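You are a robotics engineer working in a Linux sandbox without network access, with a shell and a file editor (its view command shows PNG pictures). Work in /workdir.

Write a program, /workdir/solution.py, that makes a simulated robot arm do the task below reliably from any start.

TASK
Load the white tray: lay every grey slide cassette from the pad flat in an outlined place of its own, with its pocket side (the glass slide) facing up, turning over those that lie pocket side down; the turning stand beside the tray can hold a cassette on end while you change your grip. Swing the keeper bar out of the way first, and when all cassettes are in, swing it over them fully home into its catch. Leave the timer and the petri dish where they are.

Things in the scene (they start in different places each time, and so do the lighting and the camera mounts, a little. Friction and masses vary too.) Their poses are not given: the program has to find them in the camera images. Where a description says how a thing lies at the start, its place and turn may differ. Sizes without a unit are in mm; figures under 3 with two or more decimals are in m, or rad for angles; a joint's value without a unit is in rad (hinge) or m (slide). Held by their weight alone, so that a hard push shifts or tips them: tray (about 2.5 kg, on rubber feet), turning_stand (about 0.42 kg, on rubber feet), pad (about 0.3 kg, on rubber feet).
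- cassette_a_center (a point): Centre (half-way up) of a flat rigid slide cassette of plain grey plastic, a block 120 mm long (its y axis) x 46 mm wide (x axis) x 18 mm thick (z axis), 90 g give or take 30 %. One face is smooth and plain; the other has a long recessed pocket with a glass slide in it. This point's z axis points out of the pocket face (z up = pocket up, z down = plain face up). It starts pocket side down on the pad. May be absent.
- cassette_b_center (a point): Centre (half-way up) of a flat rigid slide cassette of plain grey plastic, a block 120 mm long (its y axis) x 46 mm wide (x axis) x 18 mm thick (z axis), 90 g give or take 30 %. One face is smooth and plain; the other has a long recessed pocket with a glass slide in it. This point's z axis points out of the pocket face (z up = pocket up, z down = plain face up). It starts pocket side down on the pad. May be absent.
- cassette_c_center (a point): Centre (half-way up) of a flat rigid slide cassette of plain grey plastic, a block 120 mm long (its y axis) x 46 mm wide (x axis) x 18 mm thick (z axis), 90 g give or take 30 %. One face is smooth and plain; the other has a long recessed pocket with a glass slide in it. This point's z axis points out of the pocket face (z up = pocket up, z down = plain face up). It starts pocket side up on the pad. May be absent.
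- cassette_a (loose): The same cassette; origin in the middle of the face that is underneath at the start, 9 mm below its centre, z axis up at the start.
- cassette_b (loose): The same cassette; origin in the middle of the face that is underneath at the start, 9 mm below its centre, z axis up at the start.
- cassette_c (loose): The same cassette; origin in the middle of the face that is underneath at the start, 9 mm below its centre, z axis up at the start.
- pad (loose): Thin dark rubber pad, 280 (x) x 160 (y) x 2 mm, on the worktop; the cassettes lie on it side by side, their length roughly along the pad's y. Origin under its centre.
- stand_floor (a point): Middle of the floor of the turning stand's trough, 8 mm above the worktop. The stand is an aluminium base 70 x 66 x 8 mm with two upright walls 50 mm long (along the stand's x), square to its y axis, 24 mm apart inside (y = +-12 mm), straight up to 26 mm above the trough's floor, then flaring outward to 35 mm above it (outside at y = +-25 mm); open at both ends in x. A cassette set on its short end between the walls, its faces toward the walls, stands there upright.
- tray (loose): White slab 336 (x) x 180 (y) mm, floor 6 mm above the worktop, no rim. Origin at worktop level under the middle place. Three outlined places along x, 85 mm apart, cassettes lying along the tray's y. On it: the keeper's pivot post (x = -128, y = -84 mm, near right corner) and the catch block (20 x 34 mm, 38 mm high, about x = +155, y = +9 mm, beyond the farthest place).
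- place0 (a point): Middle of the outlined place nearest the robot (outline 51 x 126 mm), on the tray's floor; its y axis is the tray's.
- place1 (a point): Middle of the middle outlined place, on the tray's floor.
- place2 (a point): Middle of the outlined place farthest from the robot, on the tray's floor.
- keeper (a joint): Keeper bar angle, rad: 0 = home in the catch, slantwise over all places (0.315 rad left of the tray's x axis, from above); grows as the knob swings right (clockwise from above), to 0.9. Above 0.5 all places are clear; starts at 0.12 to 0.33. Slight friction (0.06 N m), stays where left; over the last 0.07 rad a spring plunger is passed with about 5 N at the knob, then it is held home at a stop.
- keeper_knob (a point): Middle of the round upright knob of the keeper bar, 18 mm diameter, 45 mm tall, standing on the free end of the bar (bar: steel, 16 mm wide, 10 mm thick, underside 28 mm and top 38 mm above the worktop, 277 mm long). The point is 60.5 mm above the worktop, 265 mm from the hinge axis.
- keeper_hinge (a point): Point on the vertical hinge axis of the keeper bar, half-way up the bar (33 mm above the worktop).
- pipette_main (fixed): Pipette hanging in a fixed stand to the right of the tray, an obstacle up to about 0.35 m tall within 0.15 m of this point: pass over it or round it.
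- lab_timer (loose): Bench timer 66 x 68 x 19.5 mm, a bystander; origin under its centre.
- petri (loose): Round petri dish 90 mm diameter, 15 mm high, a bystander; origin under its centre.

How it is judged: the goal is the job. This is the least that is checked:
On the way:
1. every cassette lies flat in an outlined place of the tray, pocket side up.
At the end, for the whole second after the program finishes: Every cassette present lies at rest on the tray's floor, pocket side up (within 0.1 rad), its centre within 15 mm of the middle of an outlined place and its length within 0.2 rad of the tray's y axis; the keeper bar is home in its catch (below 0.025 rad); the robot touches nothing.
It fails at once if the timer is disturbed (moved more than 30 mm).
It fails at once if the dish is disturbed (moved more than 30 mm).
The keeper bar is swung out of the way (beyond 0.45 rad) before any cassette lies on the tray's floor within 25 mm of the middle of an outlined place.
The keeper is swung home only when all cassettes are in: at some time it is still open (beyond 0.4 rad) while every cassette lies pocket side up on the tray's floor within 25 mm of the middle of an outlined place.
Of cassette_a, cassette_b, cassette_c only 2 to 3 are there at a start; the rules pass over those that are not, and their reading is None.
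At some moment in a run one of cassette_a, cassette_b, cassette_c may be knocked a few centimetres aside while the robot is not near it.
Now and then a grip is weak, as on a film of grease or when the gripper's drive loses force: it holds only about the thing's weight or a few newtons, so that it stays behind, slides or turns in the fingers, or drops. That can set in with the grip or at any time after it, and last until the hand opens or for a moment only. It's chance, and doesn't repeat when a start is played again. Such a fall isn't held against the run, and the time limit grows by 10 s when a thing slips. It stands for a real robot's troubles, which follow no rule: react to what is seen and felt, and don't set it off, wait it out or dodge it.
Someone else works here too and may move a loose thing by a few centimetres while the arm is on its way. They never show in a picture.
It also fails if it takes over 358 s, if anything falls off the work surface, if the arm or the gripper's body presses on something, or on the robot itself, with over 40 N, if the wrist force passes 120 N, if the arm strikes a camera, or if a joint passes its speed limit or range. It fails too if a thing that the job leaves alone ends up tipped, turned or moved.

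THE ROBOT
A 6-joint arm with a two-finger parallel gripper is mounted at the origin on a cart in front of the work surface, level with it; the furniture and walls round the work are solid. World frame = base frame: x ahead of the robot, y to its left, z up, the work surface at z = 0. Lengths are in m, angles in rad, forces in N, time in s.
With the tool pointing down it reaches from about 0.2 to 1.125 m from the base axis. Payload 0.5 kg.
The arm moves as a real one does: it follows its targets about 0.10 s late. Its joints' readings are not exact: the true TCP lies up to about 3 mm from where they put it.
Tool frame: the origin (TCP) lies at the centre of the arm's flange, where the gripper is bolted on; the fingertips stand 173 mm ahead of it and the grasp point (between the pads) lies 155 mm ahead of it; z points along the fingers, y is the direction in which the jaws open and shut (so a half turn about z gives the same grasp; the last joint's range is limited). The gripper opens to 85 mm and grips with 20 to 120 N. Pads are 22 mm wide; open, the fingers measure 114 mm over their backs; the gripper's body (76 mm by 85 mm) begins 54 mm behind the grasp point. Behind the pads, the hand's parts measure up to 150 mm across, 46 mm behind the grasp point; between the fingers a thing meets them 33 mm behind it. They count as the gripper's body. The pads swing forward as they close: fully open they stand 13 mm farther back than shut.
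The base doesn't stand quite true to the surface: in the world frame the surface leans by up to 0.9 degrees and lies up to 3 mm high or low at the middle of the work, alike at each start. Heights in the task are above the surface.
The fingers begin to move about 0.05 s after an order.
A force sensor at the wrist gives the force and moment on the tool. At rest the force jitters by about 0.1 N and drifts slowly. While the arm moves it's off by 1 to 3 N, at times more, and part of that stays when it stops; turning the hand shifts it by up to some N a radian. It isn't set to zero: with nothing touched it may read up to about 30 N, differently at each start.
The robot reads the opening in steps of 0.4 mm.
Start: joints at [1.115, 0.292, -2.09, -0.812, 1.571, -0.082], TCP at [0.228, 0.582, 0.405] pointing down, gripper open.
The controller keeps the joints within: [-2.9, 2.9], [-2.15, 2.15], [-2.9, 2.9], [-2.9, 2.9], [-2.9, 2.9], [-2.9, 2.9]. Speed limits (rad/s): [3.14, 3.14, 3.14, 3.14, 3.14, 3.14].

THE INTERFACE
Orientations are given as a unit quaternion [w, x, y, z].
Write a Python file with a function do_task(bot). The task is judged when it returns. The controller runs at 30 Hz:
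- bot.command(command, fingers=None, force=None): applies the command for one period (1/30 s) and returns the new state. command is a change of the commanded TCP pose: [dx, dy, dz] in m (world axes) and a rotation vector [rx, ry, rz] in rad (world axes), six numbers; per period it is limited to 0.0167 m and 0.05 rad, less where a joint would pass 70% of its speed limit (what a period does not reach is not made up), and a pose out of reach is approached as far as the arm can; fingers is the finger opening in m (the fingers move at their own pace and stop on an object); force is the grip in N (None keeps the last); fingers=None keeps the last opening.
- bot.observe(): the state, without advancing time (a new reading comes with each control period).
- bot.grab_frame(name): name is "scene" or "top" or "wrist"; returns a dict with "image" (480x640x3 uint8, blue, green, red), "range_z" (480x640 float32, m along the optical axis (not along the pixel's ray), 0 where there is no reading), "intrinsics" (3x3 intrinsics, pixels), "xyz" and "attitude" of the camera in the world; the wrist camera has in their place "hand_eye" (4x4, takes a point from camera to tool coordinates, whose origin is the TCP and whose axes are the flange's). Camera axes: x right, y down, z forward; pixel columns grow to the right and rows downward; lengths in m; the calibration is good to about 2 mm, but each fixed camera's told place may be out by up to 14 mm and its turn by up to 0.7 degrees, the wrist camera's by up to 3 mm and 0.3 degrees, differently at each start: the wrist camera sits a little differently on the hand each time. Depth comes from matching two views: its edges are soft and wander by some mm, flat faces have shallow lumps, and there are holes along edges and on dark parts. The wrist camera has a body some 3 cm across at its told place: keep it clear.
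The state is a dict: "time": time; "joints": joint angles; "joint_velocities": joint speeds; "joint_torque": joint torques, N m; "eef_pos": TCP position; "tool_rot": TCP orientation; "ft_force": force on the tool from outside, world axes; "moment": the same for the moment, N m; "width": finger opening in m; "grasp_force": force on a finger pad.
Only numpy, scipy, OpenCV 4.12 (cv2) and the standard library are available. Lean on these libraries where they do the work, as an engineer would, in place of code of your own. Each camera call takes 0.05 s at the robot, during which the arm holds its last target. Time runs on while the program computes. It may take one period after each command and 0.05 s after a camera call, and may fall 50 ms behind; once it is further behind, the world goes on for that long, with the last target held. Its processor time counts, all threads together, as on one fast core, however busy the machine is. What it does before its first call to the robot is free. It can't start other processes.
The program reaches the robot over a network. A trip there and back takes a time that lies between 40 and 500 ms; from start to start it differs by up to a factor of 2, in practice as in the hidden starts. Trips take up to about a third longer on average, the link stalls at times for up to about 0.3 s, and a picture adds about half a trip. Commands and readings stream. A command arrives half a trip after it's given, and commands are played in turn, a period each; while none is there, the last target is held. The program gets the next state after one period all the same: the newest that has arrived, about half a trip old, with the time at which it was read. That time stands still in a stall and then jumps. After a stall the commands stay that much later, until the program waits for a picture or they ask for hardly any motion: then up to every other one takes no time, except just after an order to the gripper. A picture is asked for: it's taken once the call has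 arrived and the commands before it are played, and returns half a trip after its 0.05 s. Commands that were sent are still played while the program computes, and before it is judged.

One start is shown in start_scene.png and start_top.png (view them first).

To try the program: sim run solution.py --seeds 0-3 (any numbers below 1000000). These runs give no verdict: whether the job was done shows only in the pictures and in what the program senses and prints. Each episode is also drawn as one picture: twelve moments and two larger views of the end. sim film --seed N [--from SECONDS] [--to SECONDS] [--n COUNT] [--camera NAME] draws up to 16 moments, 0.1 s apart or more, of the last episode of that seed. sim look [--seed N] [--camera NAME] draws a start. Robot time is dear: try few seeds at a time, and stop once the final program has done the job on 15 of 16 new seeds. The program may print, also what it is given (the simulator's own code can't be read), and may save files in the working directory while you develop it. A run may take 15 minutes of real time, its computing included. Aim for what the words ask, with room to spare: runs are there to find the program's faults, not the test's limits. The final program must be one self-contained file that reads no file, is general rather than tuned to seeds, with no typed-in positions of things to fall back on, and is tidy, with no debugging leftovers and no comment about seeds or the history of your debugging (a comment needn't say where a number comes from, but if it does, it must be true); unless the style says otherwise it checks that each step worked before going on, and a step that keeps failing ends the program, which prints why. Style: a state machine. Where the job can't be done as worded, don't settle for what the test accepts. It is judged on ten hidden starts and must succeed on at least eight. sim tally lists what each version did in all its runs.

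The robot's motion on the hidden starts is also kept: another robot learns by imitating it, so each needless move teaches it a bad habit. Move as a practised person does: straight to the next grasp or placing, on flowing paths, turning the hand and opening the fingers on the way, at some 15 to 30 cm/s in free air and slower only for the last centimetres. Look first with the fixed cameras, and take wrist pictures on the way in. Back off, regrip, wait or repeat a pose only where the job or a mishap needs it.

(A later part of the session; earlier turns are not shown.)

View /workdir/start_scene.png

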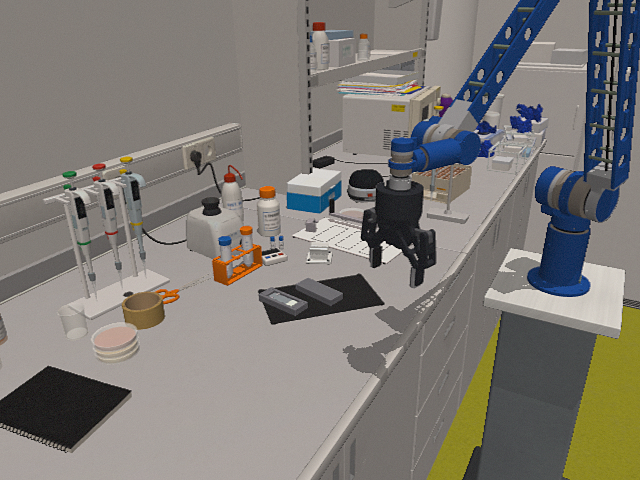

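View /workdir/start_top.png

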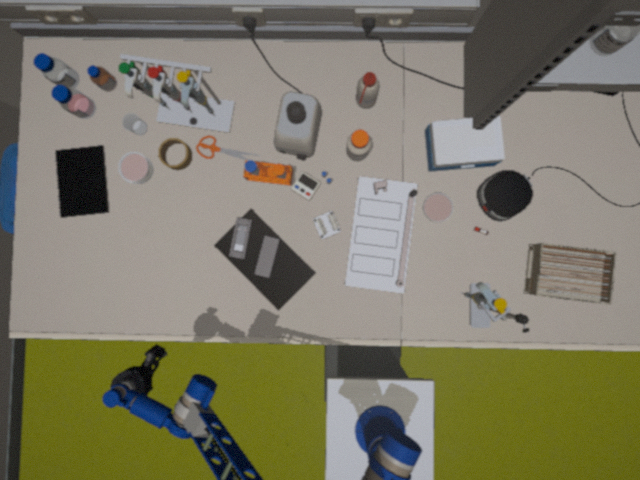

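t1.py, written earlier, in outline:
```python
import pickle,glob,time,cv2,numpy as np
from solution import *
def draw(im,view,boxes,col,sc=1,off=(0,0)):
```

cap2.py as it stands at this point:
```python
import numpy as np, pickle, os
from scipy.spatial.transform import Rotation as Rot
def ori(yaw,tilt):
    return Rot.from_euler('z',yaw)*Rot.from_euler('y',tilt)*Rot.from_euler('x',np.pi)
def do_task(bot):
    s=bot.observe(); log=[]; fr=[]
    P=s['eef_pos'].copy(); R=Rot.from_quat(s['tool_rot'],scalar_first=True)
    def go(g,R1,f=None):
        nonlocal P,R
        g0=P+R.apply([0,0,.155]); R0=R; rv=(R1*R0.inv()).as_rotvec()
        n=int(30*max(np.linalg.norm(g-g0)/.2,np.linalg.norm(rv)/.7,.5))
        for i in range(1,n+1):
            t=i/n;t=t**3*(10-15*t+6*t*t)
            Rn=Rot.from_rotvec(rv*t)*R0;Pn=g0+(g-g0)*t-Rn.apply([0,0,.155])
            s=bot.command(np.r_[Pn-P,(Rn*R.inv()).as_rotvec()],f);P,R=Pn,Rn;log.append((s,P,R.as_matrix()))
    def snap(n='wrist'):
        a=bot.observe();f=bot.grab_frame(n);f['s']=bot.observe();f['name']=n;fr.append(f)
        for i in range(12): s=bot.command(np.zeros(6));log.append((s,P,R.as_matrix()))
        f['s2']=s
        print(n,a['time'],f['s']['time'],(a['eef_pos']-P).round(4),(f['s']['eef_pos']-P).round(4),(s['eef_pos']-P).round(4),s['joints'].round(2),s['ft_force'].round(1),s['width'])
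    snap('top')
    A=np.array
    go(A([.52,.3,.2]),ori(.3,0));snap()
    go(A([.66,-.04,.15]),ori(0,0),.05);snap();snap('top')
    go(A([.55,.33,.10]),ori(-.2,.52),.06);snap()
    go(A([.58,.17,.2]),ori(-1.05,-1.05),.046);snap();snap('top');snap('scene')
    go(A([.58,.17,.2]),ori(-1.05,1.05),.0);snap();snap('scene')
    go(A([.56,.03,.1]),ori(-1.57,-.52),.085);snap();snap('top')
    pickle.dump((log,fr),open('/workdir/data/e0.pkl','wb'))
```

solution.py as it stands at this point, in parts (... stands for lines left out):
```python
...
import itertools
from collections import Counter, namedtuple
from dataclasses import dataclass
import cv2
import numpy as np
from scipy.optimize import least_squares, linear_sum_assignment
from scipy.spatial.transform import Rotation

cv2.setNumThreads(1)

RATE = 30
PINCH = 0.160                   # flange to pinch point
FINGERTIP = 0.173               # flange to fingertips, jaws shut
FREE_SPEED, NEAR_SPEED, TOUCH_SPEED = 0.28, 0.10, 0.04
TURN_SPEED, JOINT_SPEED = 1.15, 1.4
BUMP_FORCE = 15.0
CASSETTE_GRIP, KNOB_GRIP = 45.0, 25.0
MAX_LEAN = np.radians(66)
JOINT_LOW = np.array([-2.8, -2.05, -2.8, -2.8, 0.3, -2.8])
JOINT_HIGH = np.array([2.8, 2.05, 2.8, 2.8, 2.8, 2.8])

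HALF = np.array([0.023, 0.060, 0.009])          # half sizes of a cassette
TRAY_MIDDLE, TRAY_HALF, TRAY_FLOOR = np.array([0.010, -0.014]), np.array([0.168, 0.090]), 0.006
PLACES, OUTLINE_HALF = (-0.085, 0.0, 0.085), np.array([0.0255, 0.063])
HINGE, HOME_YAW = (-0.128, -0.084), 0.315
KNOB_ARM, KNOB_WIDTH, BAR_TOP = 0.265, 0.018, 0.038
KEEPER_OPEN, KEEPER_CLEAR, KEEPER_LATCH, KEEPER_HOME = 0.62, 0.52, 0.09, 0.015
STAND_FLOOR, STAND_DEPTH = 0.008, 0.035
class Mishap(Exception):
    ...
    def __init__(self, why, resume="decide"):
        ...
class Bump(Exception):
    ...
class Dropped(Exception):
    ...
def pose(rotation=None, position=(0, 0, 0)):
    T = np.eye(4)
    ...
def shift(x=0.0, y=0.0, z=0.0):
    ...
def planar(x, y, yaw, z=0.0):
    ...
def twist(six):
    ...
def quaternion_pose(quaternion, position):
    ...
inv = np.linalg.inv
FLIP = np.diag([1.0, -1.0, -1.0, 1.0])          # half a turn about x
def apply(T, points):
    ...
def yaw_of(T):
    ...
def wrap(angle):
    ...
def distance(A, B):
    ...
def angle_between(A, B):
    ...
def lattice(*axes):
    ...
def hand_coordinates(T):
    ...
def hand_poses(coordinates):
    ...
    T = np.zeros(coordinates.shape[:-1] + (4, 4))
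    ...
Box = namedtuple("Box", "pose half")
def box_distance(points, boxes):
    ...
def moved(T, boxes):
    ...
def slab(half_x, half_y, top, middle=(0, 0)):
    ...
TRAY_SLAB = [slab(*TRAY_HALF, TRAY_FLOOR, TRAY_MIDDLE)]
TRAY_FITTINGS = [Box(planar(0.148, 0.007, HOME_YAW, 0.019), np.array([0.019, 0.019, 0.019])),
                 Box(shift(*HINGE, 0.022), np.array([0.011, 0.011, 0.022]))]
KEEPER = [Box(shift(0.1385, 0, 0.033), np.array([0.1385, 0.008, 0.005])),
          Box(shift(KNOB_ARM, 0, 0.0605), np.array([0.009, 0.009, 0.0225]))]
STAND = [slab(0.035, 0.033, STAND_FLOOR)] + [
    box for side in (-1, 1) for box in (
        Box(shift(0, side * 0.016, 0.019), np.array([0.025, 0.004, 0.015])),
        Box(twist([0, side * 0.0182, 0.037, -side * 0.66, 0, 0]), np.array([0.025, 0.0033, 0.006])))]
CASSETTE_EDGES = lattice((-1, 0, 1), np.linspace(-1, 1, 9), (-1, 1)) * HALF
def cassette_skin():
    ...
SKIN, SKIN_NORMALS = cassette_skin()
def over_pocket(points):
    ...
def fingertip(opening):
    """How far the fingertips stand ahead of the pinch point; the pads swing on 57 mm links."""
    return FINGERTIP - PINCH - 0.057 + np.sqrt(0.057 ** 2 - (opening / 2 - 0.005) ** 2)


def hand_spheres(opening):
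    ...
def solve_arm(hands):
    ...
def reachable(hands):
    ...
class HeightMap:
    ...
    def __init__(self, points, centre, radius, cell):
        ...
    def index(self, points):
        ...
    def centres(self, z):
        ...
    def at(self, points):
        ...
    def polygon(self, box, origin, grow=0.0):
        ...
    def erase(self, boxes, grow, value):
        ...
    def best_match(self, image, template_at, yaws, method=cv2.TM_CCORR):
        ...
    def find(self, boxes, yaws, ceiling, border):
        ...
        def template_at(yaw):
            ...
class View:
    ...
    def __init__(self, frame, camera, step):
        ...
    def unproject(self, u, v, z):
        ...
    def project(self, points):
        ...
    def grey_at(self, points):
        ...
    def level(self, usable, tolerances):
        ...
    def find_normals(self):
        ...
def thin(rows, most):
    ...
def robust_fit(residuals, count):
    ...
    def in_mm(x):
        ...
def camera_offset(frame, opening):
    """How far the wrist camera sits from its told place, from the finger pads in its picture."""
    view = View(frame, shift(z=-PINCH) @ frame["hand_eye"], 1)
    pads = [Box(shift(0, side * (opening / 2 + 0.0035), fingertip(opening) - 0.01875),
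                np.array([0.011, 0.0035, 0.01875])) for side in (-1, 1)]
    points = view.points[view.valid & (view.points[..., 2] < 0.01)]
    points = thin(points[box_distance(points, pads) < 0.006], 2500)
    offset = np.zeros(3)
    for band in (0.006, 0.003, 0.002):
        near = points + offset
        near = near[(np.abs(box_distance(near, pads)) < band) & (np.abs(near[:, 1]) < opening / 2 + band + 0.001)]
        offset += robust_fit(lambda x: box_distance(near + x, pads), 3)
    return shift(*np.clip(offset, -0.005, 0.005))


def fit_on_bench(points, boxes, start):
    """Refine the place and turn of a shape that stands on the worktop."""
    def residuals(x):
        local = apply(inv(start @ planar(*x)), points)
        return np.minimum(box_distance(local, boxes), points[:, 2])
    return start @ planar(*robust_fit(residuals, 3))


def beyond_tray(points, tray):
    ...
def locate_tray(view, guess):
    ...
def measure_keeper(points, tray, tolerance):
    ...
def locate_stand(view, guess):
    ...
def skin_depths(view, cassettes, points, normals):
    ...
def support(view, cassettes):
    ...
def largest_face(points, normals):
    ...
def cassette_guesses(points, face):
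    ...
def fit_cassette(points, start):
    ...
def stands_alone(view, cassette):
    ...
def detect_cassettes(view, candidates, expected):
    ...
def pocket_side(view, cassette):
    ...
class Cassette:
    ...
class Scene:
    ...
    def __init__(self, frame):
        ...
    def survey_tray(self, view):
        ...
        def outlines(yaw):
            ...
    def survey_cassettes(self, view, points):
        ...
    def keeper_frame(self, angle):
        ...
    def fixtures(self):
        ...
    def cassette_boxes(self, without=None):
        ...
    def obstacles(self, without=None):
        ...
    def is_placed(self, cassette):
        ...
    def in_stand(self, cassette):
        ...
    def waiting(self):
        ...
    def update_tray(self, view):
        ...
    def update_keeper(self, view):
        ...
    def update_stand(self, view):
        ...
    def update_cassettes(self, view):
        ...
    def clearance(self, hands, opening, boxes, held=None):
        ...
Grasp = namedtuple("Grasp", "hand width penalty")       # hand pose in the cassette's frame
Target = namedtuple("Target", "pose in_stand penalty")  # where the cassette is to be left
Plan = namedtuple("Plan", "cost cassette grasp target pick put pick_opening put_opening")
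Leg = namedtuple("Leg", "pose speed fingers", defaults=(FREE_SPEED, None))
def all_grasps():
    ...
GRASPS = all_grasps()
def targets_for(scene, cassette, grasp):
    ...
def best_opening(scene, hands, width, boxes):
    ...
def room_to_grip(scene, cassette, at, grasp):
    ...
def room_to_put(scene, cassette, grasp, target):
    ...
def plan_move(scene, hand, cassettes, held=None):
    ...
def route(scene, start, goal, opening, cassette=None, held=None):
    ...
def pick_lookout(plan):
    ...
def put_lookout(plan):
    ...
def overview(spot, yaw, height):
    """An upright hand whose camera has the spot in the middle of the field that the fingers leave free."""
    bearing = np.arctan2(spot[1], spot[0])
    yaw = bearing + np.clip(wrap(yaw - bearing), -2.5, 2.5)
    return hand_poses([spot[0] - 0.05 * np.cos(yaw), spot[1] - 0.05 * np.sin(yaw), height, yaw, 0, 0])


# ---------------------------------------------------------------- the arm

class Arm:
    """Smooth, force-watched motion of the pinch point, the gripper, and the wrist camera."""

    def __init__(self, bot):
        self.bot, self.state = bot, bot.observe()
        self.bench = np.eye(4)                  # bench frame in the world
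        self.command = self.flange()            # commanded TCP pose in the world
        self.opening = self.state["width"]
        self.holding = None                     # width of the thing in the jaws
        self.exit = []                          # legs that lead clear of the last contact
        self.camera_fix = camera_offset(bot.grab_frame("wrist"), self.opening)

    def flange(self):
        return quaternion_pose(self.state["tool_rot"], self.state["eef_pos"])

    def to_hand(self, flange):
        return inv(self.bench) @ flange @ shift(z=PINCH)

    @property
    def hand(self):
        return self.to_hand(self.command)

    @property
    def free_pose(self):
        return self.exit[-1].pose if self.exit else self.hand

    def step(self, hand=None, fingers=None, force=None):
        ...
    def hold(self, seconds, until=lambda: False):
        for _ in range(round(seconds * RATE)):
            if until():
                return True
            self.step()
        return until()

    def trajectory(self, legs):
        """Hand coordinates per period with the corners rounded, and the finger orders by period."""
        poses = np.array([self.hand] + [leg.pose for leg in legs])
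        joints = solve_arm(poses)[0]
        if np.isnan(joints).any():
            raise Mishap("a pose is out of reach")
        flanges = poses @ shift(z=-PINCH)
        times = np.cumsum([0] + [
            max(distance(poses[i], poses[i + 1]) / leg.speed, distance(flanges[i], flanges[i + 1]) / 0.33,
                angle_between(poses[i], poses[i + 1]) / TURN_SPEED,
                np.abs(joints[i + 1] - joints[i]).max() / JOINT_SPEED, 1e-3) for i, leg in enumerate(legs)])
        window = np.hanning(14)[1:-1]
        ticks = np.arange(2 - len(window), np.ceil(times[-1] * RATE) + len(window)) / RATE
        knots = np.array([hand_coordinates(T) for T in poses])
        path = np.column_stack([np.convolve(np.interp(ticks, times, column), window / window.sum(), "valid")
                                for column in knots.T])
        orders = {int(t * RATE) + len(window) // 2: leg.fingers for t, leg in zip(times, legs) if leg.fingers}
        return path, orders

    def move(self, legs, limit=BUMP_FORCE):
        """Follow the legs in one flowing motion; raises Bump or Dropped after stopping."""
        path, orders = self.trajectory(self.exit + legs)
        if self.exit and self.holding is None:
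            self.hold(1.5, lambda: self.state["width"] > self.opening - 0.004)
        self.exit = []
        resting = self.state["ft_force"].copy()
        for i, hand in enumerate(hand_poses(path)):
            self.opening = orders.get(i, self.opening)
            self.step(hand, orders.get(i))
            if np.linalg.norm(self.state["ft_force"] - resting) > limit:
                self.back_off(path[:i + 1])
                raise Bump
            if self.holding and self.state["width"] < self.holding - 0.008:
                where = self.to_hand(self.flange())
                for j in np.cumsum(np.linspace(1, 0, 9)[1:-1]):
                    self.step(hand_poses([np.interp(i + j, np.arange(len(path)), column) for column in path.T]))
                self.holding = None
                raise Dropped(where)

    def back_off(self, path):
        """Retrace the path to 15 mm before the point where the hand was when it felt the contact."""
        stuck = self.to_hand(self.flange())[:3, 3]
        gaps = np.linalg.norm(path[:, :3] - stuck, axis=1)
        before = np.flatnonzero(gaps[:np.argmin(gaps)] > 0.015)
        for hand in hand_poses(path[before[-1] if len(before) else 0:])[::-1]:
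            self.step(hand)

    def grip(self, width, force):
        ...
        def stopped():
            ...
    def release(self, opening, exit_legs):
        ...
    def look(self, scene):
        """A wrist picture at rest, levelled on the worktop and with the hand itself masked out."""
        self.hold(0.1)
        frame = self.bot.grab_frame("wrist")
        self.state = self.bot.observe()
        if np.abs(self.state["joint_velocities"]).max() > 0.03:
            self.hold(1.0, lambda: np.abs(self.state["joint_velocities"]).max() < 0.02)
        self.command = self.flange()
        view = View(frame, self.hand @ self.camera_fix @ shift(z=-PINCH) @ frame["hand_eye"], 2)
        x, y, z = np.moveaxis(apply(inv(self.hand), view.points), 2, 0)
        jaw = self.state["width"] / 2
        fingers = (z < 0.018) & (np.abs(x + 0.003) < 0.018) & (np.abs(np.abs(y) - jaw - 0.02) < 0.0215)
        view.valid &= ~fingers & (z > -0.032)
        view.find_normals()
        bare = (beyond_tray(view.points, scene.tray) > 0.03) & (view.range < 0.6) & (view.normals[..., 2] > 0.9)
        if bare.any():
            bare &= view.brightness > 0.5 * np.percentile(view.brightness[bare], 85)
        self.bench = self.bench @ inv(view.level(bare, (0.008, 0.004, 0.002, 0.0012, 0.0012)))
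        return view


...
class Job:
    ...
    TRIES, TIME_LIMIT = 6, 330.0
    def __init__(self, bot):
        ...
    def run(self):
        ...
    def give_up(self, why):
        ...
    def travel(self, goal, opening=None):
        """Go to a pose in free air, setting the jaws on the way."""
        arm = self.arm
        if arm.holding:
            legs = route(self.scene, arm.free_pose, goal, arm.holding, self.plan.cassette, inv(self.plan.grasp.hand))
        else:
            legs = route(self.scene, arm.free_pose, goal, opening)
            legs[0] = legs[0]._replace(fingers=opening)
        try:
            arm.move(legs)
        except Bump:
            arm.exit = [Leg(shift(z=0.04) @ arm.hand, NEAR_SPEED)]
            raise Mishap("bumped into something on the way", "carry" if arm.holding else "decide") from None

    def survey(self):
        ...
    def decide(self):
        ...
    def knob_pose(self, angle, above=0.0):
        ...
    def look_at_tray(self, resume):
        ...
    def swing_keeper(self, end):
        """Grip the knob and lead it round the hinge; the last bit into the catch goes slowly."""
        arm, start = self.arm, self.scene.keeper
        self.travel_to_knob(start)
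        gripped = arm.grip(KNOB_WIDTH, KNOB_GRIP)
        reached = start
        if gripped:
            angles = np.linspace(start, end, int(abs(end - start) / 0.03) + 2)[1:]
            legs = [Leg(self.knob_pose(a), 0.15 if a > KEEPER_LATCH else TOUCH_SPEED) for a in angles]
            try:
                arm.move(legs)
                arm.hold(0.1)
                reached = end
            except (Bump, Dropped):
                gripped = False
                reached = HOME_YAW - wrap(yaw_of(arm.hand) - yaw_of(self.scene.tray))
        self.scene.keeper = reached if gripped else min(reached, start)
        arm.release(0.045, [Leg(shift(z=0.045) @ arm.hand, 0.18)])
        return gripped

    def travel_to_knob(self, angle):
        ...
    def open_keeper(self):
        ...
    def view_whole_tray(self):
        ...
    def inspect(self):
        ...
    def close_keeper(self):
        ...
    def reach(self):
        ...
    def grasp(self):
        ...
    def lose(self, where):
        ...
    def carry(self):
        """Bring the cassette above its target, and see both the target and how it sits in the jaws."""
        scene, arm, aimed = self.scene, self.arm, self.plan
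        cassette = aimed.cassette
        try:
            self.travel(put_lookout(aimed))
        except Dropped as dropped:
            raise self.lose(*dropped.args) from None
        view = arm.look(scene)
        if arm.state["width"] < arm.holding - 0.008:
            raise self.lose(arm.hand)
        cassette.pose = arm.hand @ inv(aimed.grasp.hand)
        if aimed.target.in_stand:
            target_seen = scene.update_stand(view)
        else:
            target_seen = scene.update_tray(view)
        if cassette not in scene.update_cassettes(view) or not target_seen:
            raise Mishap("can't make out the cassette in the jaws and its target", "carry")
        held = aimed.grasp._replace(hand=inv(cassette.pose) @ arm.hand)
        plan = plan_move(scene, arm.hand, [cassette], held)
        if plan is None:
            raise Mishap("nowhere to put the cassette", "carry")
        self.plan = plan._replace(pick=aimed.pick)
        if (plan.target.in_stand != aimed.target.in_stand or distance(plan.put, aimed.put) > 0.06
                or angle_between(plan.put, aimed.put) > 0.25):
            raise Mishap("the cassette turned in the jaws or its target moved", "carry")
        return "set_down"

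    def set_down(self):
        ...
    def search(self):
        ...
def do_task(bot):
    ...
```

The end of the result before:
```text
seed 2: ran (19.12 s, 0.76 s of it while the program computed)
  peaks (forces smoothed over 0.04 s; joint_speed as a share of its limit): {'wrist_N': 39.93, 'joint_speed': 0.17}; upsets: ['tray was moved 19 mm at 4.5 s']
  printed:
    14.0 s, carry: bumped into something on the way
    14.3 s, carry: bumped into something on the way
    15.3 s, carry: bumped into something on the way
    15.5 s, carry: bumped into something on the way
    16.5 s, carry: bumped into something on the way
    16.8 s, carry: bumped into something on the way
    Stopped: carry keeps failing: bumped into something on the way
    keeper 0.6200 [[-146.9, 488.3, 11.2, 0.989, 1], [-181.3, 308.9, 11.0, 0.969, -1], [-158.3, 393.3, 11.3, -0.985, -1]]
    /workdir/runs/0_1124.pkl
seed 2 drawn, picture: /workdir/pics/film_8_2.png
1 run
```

```bash
cd /workdir; python3 show.py runs/0_*; sim film --seed 2 --from 6 --to 16 --n 12
```

View /tmp/a.png

View /tmp/b.png

```text
0.0 survey 
0.0 decide 
0.0 open_keeper 
7.7 decide 
7.7 reach [551.1 461.2  15.6] [8. 0. 0.] open 0.068 tray
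11.6 grasp [534.4 468.8  15.8] [ 2. -0. -0.] open 0.068 tray
13.2 carry 
14.0 carry 
14.3 carry 
15.3 carry 
15.5 carry 
16.5 carry 
picture: /workdir/pics/part_0_2.png
```

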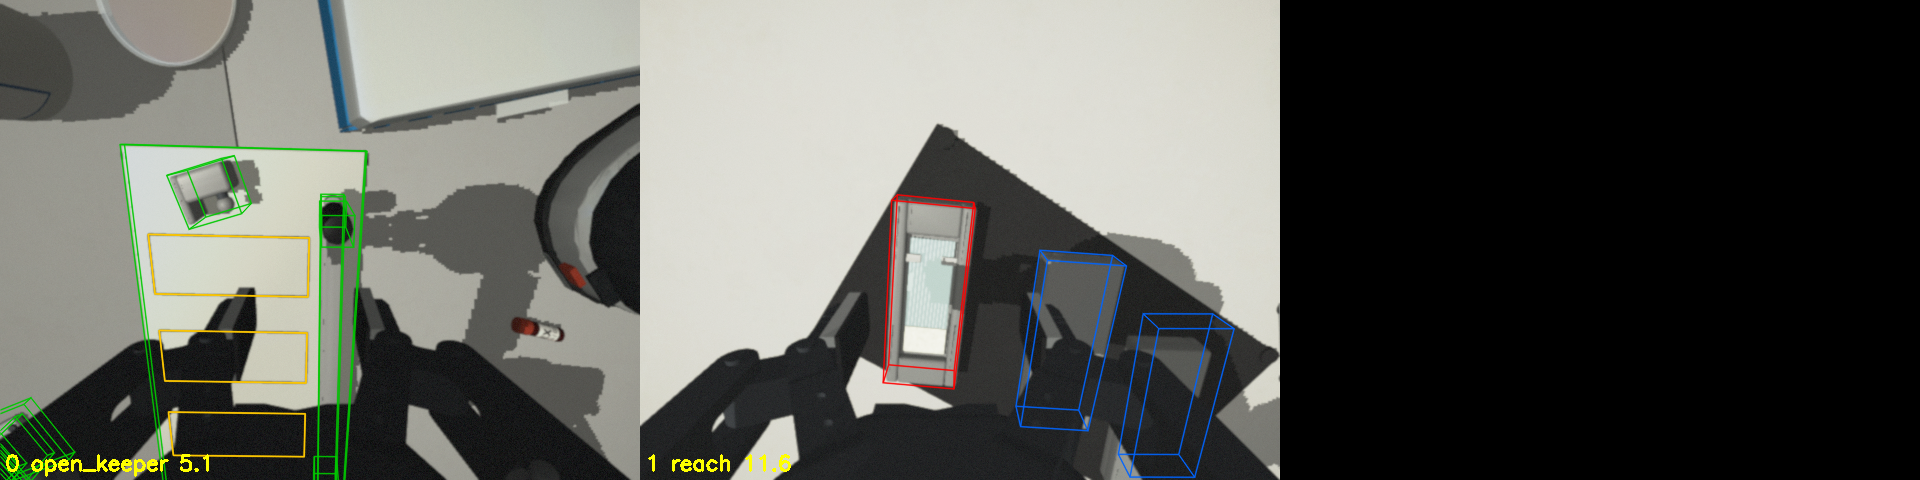

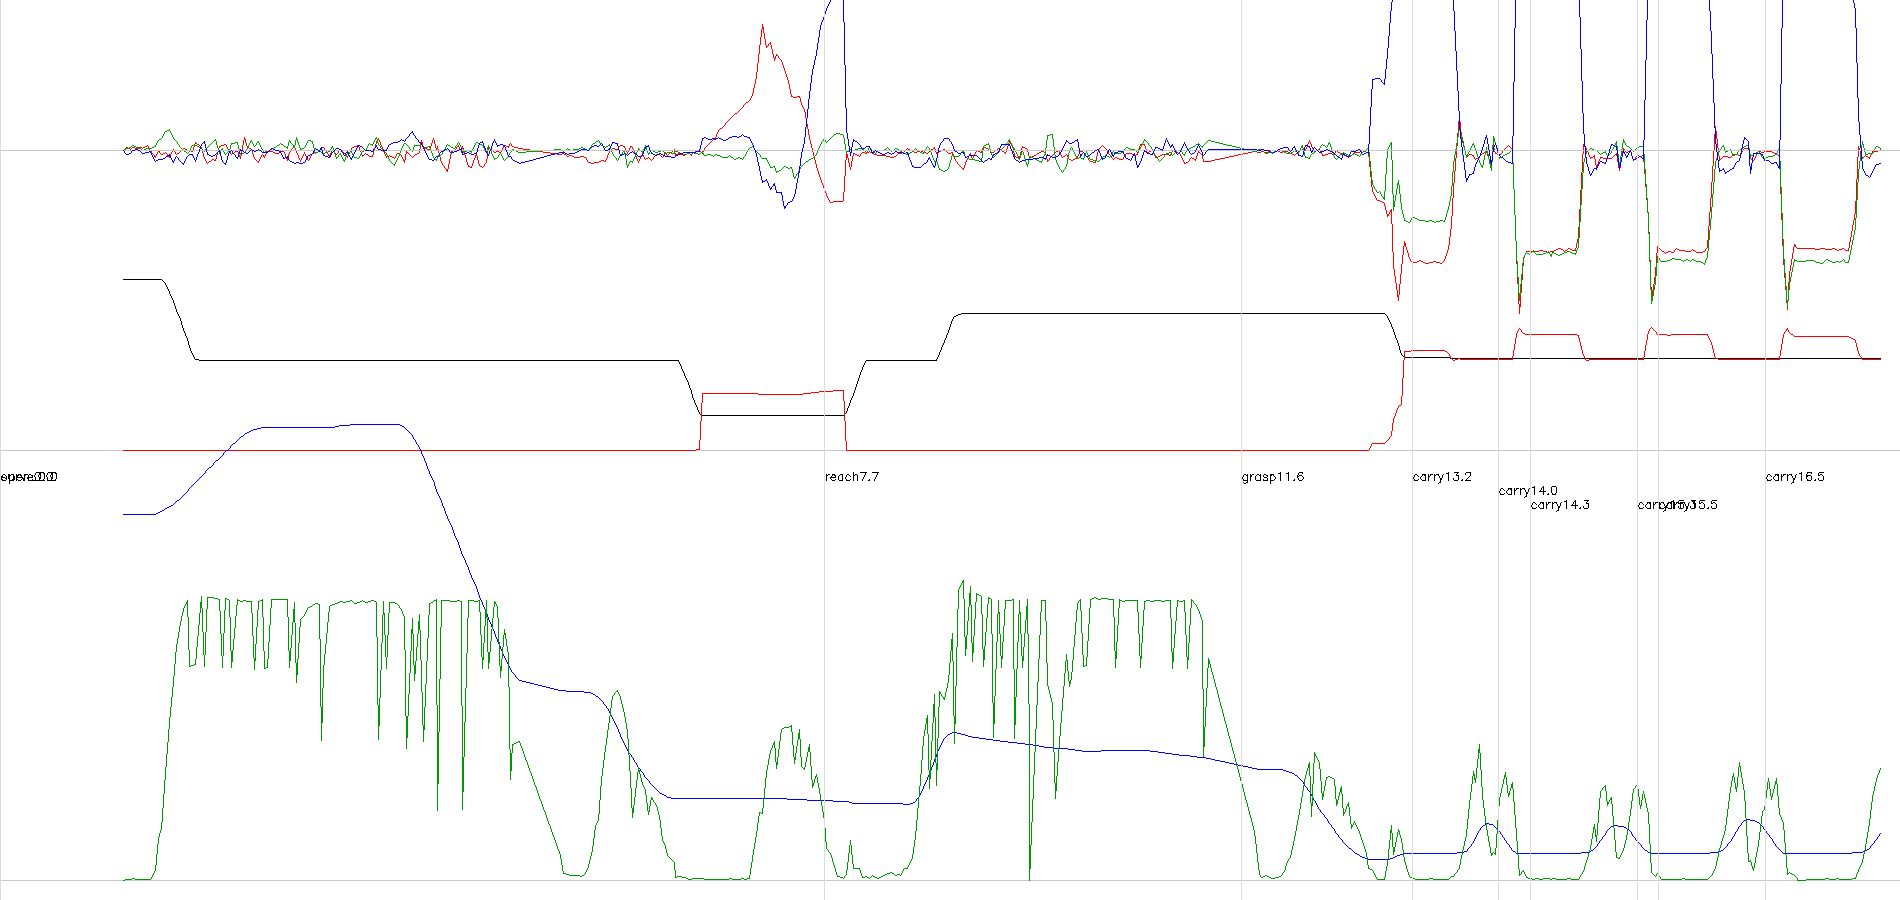

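```bash
cd /workdir; cat > num.py <<'E'
import sys
from t1 import *
np.set_printoptions(suppress=True,linewidth=200)
d=pickle.load(open(sys.argv[1],'rb'));a,b=map(float,sys.argv[2:4]);L=d['log'];F0=L[0][0]['ft_force']
T=quaternion_pose(L[0][0]['tool_rot'],L[0][0]['eef_pos']);print(d['fix'][:3,3])
for sh in d['shots']:
    s=d['frames'][sh['i']]['s']
    if a<s['time']<b: print('shot',s['time'],((quaternion_pose(s['tool_rot'],s['eef_pos'])@shift(z=.16))[:3,3]*1e3).round(1),abs(s['joint_velocities']).max().round(3),sh['bench'][:3,2].round(4),sh['bench'][2,3])
for s,c,f,n in L:
    T=pose(Rotation.from_rotvec(c[3:]).as_matrix()@T[:3,:3],T[:3,3]+c[:3])
    if a<s['time']<b: print('%.3f'%s['time'],((T@shift(z=.16))[:3,3]*1e3).round(1),((quaternion_pose(s['tool_rot'],s['eef_pos'])@shift(z=.16))[:3,3]*1e3).round(1),abs(s['joint_velocities']).max().round(3),(s['ft_force']-F0).round(1),round(s['width']*1e3,1),round(s['grasp_force'],1),f)
E
python3 num.py runs/0_* 10.9 13.3;python3 num.py runs/0_* 4.6 7.9 | awk 'NR<14||NR%3==0'
```

```text
[ 0.00130916 -0.0005373   0.00367198]
shot 11.6 [532.1 456.9  75.3] 0.027 [ 0.0113 -0.0099  0.9999] -0.00021728919386056656
10.933 [537.5 435.4  73.2] [560.3 344.9  84.2] 0.413 [-0.6 -0.3  0.3] 68.2 0.0 None
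10.958 [535.8 442.1  73. ] [558.6 351.7  84. ] 0.411 [-0.1 -0.5  0.5] 68.2 0.0 None
11.000 [534.4 447.5  72.8] [555.7 362.9  83.6] 0.409 [-0.3 -0.1 -0.4] 68.2 0.0 None
11.033 [533.3 451.6  72.6] [553.4 371.9  83.3] 0.403 [-0.5 -0.  -0.2] 68.2 0.0 None
11.067 [532.6 454.3  72.5] [551.1 381.   83. ] 0.4 [-1.4 -0.5  0.8] 68.2 0.0 None
11.092 [532.2 455.9  72.5] [549.4 387.7  82.8] 0.4 [-1.3  0.   0.1] 68.2 0.0 None
11.133 [532.  456.7  72.5] [546.5 399.   82.4] 0.395 [-0.7  0.2 -0.4] 68.2 0.0 None
11.167 [531.9 457.   72.5] [544.2 407.9  82.1] 0.381 [-1.1  0.5 -0.1] 68.2 0.0 None
11.200 [531.9 457.   72.5] [542.  416.7  81.9] 0.364 [-0.1  0.6  0.5] 68.2 0.0 None
11.233 [531.9 457.   72.5] [539.9 425.   81.7] 0.341 [-0.6  0.3 -0.3] 68.2 0.0 None
11.250 [531.9 457.   72.5] [538.9 428.9  81.5] 0.326 [-1.2  0.4 -0.6] 68.2 0.0 None
11.292 [531.9 457.   72.5] [536.6 437.9  81.3] 0.274 [-1.2  1.   0. ] 68.2 0.0 None
11.725 [531.9 457.   72.4] [532.2 457.   74.1] 0.014 [-0.2 -0.2  0. ] 68.2 0.0 None
11.767 [531.9 457.1  72.2] [532.2 457.1  73.9] 0.008 [-0.3  0.  -0.1] 68.2 0.0 None
11.792 [532.  457.3  71.7] [532.3 457.1  73.8] 0.008 [-0.1  0.   0. ] 68.2 0.0 None
11.825 [532.1 457.8  70.7] [532.3 457.1  73.7] 0.005 [-0.3 -0.3 -0. ] 68.2 0.0 None
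11.858 [532.3 458.4  69.1] [532.4 457.2  73.6] 0.004 [-0.1 -0.2 -0.1] 68.2 0.0 None
11.892 [532.5 459.4  66.9] [532.4 457.2  73.6] 0.008 [-0.2 -0.3 -0.3] 68.2 0.0 None
11.933 [532.8 460.7  63.9] [532.4 457.2  73.5] 0.009 [-0. -0. -0.] 68.2 0.0 0.068
11.967 [533.2 462.1  60.3] [532.5 457.3  73.4] 0.031 [-0.3 -0.   0.2] 68.2 0.0 None
12.000 [533.5 463.6  56.4] [532.6 457.3  73.1] 0.063 [-0.1 -0.3  0.3] 68.2 0.0 None
12.033 [533.9 465.1  52.3] [532.7 457.4  72.6] 0.101 [-0.1 -0.4  0.2] 68.2 0.0 None
12.058 [534.1 466.3  48.2] [532.9 457.5  71.8] 0.136 [-0.4 -0.4 -0.2] 68.2 0.0 None
12.092 [534.4 467.3  44.3] [532.9 457.9  70.5] 0.204 [-0.6 -0.1  0.4] 68.2 0.0 None
12.133 [534.5 467.9  40.5] [533.1 458.8  68.1] 0.292 [-0.1 -0.3 -0.5] 68.2 0.0 None
12.167 [534.6 468.4  36.9] [533.5 460.1  65.6] 0.346 [ 0.1  0.5 -0.6] 68.2 0.0 None
12.200 [534.6 468.6  33.5] [533.8 461.5  62.5] 0.373 [-0.  -0.8  0.5] 68.2 0.0 None
12.233 [534.6 468.7  30.3] [534.2 463.   58.8] 0.376 [ 0.9 -0.9  0.3] 68.2 0.0 None
12.250 [534.5 468.7  27.2] [534.3 463.7  56.9] 0.363 [ 0.5 -0.4 -0.2] 68.2 0.0 None
12.283 [534.5 468.7  24.4] [534.5 465.   52.8] 0.301 [-0.3 -0.3  0.2] 68.2 0.0 None
12.333 [534.5 468.8  21.8] [534.6 466.5  47.2] 0.22 [ 0.1  0.1 -0.3] 68.2 0.0 None
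12.358 [534.5 468.8  19.6] [534.6 467.1  44.6] 0.196 [-0.5  0.5 -0.2] 68.2 0.0 None
12.392 [534.4 468.8  17.6] [534.8 467.9  41.2] 0.193 [-0.4  0.2  0. ] 68.2 0.0 None
12.425 [534.4 468.8  16. ] [534.9 468.3  37.8] 0.186 [-0.3  0.7 -0.1] 68.2 0.0 None
12.467 [534.4 468.8  14.7] [535.  468.7  33.7] 0.178 [-0.5 -0.8 -0.4] 68.2 0.0 None
12.492 [534.4 468.8  13.6] [534.9 468.8  31.2] 0.174 [-0.  -0.9 -0.5] 68.2 0.0 None
12.533 [534.4 468.8  12.8] [534.8 468.8  27.3] 0.16 [-0.4 -0.4 -0.9] 68.2 0.0 None
12.558 [534.4 468.8  12.2] [534.8 468.8  25.2] 0.147 [-0.4 -0.3 -0.3] 68.2 0.0 None
12.600 [534.4 468.8  11.8] [534.7 468.8  21.9] 0.126 [-0.8 -0.6 -0.8] 68.2 0.0 None
12.625 [534.4 468.8  11.5] [534.6 468.7  20.2] 0.115 [-0.6 -0.6 -0.1] 68.2 0.0 None
12.658 [534.4 468.8  11.4] [534.6 468.8  18.3] 0.097 [-0.2 -0.3 -0.1] 68.2 0.0 None
12.700 [534.4 468.8  11.4] [534.6 468.8  16.3] 0.08 [-0.3 -0.7  0.1] 68.2 0.0 None
12.733 [534.4 468.8  11.4] [534.6 468.8  15. ] 0.067 [-0.1 -0.2 -0.4] 68.2 0.0 None
12.767 [534.4 468.8  11.4] [534.7 468.9  14.1] 0.049 [-0.2  0.1 -0.2] 68.2 0.0 0.0
12.783 [534.4 468.8  11.4] [534.7 468.9  13.7] 0.042 [-0.2  0.2 -0.3] 68.2 0.0 None
12.825 [534.4 468.8  11.4] [534.8 469.1  13.4] 0.042 [-4.1 -3.5  7. ] 68.2 3.4 None
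12.867 [534.4 468.8  11.4] [534.8 469.1  13.4] 0.002 [-5.  -4.3  7.2] 68.2 3.4 None
12.892 [534.4 468.8  11.4] [534.9 469.1  13.4] 0.005 [-5.1 -4.2  7.1] 68.2 3.5 None
12.933 [534.4 468.8  11.4] [534.8 469.1  13.4] 0.004 [-5.3 -4.9  6.6] 68.2 3.4 None
12.967 [534.4 468.8  11.4] [534.9 469.6  13.6] 0.063 [-6.6  0.1  9.5] 66.6 4.6 None
13.000 [534.4 468.8  11.4] [535.2 471.1  14.6] 0.107 [-6.   0.7 14.6] 62.3 7.3 None
13.017 [534.4 468.8  11.4] [535.7 471.5  15.1] 0.035 [-11.5  -6.1  29.8] 59.9 15.1 None
13.067 [534.4 468.8  11.4] [537.  473.2  16.5] 0.077 [-15.   -3.   41.6] 52.8 21.6 None
13.100 [534.4 468.8  11.4] [538.1 473.   17.3] 0.121 [-11.9  -5.8  47.1] 47.7 22.8 None
13.125 [534.4 468.8  11.4] [538.5 473.3  17.7] 0.035 [-9.2 -7.  35.1] 46.1 49.1 None
13.167 [534.4 468.8  11.4] [538.6 473.4  17.8] 0.011 [-10.8  -7.3  34.1] 46.1 49.5 None
13.200 [534.4 468.8  11.4] [538.5 473.4  17.7] 0.007 [-11.2  -6.8  33.7] 46.1 49.5 None
13.233 [534.4 468.8  11.4] [538.5 473.4  17.7] 0.006 [-11.3  -6.9  33.7] 46.1 49.5 None
13.267 [534.4 468.8  11.6] [538.5 473.4  17.7] 0.004 [-11.1  -7.1  33.6] 46.1 49.5 None
[ 0.00130916 -0.0005373   0.00367198]
shot 5.1333 [ 702.5 -109.6  126.9] 0.013 [ 0.0076 -0.0127  0.9999] -0.001954070525665684
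4.617 [ 701.6 -108.5  125.5] [676.1 -74.5 165.2] 0.451 [-0.3 -0.9  1. ] 44.9 0.0 None
4.650 [ 702.2 -109.4  124.6] [680.1 -80.2 159.4] 0.441 [-0.2 -0.8  0.4] 44.9 0.0 None
4.675 [ 702.4 -109.9  124.1] [683.  -84.5 155.1] 0.425 [-0.2 -0.3  0.6] 44.9 0.0 None
4.717 [ 702.5 -110.   124. ] [687.5 -91.1 148.4] 0.386 [ 0.4 -1.   0.5] 44.9 0.0 None
4.750 [ 702.6 -110.   124. ] [690.7 -95.8 143.5] 0.339 [ 0.3 -0.6 -0.7] 44.9 0.0 None
4.767 [ 702.6 -110.   124. ] [692.  -97.9 141.3] 0.31 [ 0.6 -0.2 -0.6] 44.9 0.0 None
4.792 [ 702.6 -110.   124. ] [ 693.9 -100.7  138.4] 0.273 [ 0.3  0.  -0.9] 44.9 0.0 None
4.850 [ 702.6 -110.   124. ] [ 697.6 -105.6  133.1] 0.181 [ 0.1 -0.2 -1.3] 44.9 0.0 None
5.233 [ 702.6 -110.   123.9] [ 702.8 -109.6  126.3] 0.011 [-0.5  0.  -0.2] 44.9 0.0 None
5.267 [ 702.8 -110.2  123.6] [ 702.8 -109.7  126.1] 0.01 [-0.3 -0.2 -0.3] 44.9 0.0 None
5.300 [ 703.3 -110.7  122.9] [ 702.9 -109.7  125.9] 0.007 [-0.6  0.1 -0.4] 44.9 0.0 None
5.367 [ 706.1 -113.   119.1] [ 702.9 -109.7  125.6] 0.01 [-0.7  0.1 -0.4] 44.9 0.0 None
5.467 [ 714.6 -120.2  106.8] [ 703.1 -109.7  125.2] 0.017 [-0.7  0.   0.1] 44.9 0.0 None
5.567 [ 722.8 -127.1   91.7] [ 705.2 -110.8  123. ] 0.118 [-1.3  0.7  0.5] 44.9 0.0 None
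5.658 [ 725.7 -129.5   79.6] [ 710.7 -115.1  116.2] 0.265 [-1.1  0.3 -0. ] 44.9 0.0 None
5.767 [ 725.8 -129.5   69.5] [ 720.1 -123.2  101.4] 0.339 [ 0.1 -1.   0.6] 44.9 0.0 None
5.867 [ 725.7 -129.4   60.2] [ 725.4 -128.4   86.6] 0.247 [-0.3 -1.7 -0.5] 44.9 0.0 None
5.967 [ 725.7 -129.4   54.1] [ 726.3 -129.6   74.8] 0.175 [-1.3  0.1 -0.6] 44.9 0.0 None
6.058 [ 725.7 -129.3   52.1] [ 727.1 -129.8   66.5] 0.165 [-0.8 -0.5  0.4] 44.9 0.0 None
6.167 [ 725.7 -129.3   52. ] [ 727.5 -129.9   58.5] 0.1 [-0.5 -0.1 -0.4] 44.9 0.0 0.0
6.242 [ 725.7 -129.3   52. ] [ 727.6 -129.9   55.3] 0.049 [-0.6 -0.3 -0.6] 44.9 0.0 None
6.342 [ 725.7 -129.3   52. ] [ 727.8 -130.    54. ] 0.011 [-0.3 -0.2 -0.4] 44.9 0.0 None
6.458 [ 725.7 -129.3   52. ] [ 727.9 -130.    54.1] 0.004 [-0.5 -0.2 -0.2] 29.2 0.0 None
6.567 [ 725.7 -129.3   52. ] [ 727.9 -129.9   54.2] 0.015 [-0.3 -0.2  1.1] 17.3 28.1 None
6.667 [ 725.7 -129.4   52. ] [ 727.9 -129.9   54.2] 0.003 [ 1.  -0.7  1.1] 17.3 28.2 None
6.758 [ 725.5 -131.2   52. ] [ 727.9 -129.9   54.2] 0.003 [ 2.4 -0.7  1. ] 17.3 28.2 None
6.867 [ 724.4 -138.6   51.9] [ 727.9 -129.9   54.2] 0.004 [ 3.6 -0.9  1.4] 17.3 28.2 None
6.958 [ 722.3 -151.5   51.7] [ 727.9 -129.9   54.2] 0.005 [ 4.5 -0.6  1.4] 17.3 28.2 None
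7.067 [ 719.2 -166.1   51.6] [ 727.6 -132.1   54.2] 0.159 [ 7.4 -0.2 -0.5] 17.3 28.0 None
7.167 [ 715.3 -180.5   51.4] [ 726.  -140.9   54.2] 0.286 [10.2 -0.9 -2.9] 17.3 27.8 None
7.258 [ 710.6 -194.5   51.3] [ 723.5 -153.2   54.2] 0.334 [ 9.6 -2.3 -4.2] 17.3 27.6 None
7.367 [ 706.4 -205.7   51.2] [ 719.7 -169.2   54. ] 0.344 [ 6.9 -1.8 -5.3] 17.3 27.6 None
7.467 [ 704.2 -211.1   51.1] [ 715.5 -183.9   53.7] 0.338 [ 5.4 -2.1 -2.1] 17.3 27.8 None
7.567 [ 703.7 -212.1   51.1] [ 710.9 -197.2   53.3] 0.281 [ 1.2 -0.9  5.6] 17.3 28.5 None
7.667 [ 703.7 -212.1   51.1] [ 707.2 -206.6   52.8] 0.146 [-2.8  0.5 12.3] 17.3 29.2 None
7.758 [ 703.7 -212.1   51.1] [ 705.7 -210.2   52.7] 0.046 [-5.2  1.2 15. ] 17.3 29.4 None
7.858 [ 703.7 -212.1   51.1] [ 705.4 -210.9   52.6] 0.005 [-5.2  1.6 15.8] 17.3 29.5 None
```

```bash
cd /workdir; cat > ed.py <<'E'
s=open('solution.py').read()
def rep(a,b):
    global s
    assert s.count(a)==1,(s.count(a),a)
    s=s.replace(a,b)
def between(a,b,new):
    global s
    assert s.count(a)==1,a
    i=s.index(a);j=s.index(b,i);s=s[:i]+new+s[j:]
def save(): open('solution.py','w').write(s)
E
python3 - <<'E'
from ed import *
rep("(opening / 2 - 0.005) ** 2","(opening / 2 - 0.0065) ** 2")
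between('    pads = [Box(shift(0, side','def fit_on_bench','''    jaw, heel = opening / 2, fingertip(opening) - PAD_LENGTH
    points = view.points[view.valid]
    points = points[(np.abs(points[:, 2] - heel - 0.01) < 0.02) & (np.abs(points[:, 0]) < 0.02)]
    offset = np.zeros(3)
    for band in (0.005, 0.003, 0.002):
        x, y, z = (points + offset).T
        shank, outward = (z > heel + 0.005) & (z < heel + 0.025), np.abs(y) - jaw
        inner_face = shank & (np.abs(x) < 0.006) & (np.abs(outward) < band)
        edge_face = shank & (np.abs(outward - 0.003) < 0.0015) & (np.abs(x - 0.011) < band)
        heel_face = (np.abs(x) < 0.007) & (np.abs(outward - 0.0025) < 0.001) & (np.abs(z - heel) < band)
        samples = [x[edge_face] - 0.011, y[inner_face & (y > 0)], y[inner_face & (y < 0)], z[heel_face] - heel]
        if min(map(len, samples)) < 10:
            break
        dx, left, right, dz = map(np.median, samples)
        offset -= (dx, (left + right) / 2, dz)
    return shift(*offset)


''')
rep("FREE_SPEED, NEAR","PAD_LENGTH = 0.0375\nSTART_TCP = (0.228, 0.582, 0.405)\nFREE_SPEED, NEAR")
rep("""        self.command = self.flange()            # commanded TCP pose in the world
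""","""        # The commanded TCP pose in the world. At the start the readings sag a little below it.
        self.command = planar(*START_TCP[:2], yaw_of(self.flange()), START_TCP[2]) @ FLIP
        self.resync()
        self.free_force = self.state["ft_force"]
""")
rep("    def to_hand(self, flange):","""    def resync(self):
        \"\"\"At rest in free air: adopt the measured pose if the controller has cut commands short.\"\"\"
        if distance(self.command, self.flange()) > 0.006 or angle_between(self.command, self.flange()) > 0.03:
            self.command = self.flange()

    def to_hand(self, flange):""")
rep("""    @property
    def free_pose""","""    @property
    def measured_hand(self):
        return self.to_hand(self.flange())

    @property
    def free_pose""")
rep("where = self.to_hand(self.flange())","where = self.measured_hand")
rep("stuck = self.to_hand(self.flange())[:3, 3]","stuck = self.measured_hand[:3, 3]")
rep("""        ticks = np.arange(2 - len(window), np.ceil(times[-1] * RATE) + len(window)) / RATE
""","""        # A free move brakes gently, so that the arm is steady when it stops for a picture.
        braking = min(0.5, times[-1]) if legs[-1].speed == FREE_SPEED else 1e-3
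        ticks = np.arange(2 - len(window), np.ceil((times[-1] + braking / 2) * RATE) + len(window)) / RATE
        ticks -= np.clip(ticks - times[-1] + braking / 2, 0, braking) ** 2 / (2 * braking)
""")
rep("""        resting = self.state["ft_force"].copy()
""","""        limit = max(limit, self.load() + 8)
""")
rep("""np.linalg.norm(self.state["ft_force"] - resting) > limit""","self.load() > limit")
rep("    def trajectory(","""    def load(self):
        return np.linalg.norm(self.state["ft_force"] - self.free_force)

    def trajectory(""")
rep("""        self.hold(0.1)
        frame""","""        self.hold(0.17)
        frame""")
rep("""        self.command = self.flange()
        view = View(frame, self.hand @""","""        self.resync()
        self.free_force = self.state["ft_force"]
        view = View(frame, self.measured_hand @""")
rep("apply(inv(self.hand), view.points)","apply(inv(self.measured_hand), view.points)")
rep("cassette.pose = arm.hand @ inv(aimed.grasp.hand)","cassette.pose = arm.measured_hand @ inv(aimed.grasp.hand)")
rep("hand=inv(cassette.pose) @ arm.hand)","hand=inv(cassette.pose) @ arm.measured_hand)")
rep("45.0, 25.0","45.0, 20.0")
rep("arm.move(legs)\n                arm.hold","arm.move(legs, 2 * BUMP_FORCE)\n                arm.hold")
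save()
E
python3 - <<'E'
from t1 import *
for p in sorted(glob.glob('data/c*')): print((camera_offset(pickle.load(open(p,'rb'))['wrist'],.0855)[:3,3]*1e3).round(1))
print()
for f in pickle.load(open('data/e0.pkl','rb'))[1]:
    if f['name']=='wrist': print(f['s']['width'],(camera_offset(f,f['s']['width'])[:3,3]*1e3).round(1))
E
```

```text
[0. 0. 0.]
[ 1.2 -1.2  0.4]
[ 1.3 -0.6 -0. ]
[0.5 1.7 0.8]
[0. 0. 0.]
[0. 0. 0.]

0.08549799999999999 [ 1.2 -0.6 -0.3]
0.050038 [ 1.7 -0.7  0.8]
0.059888 [ 1.4 -0.4  0.1]
0.046098 [ 1.4 -0.6  0.5]
0.0 [0. 0. 0.]
0.085104 [ 1.2 -0.6 -0.4]
```

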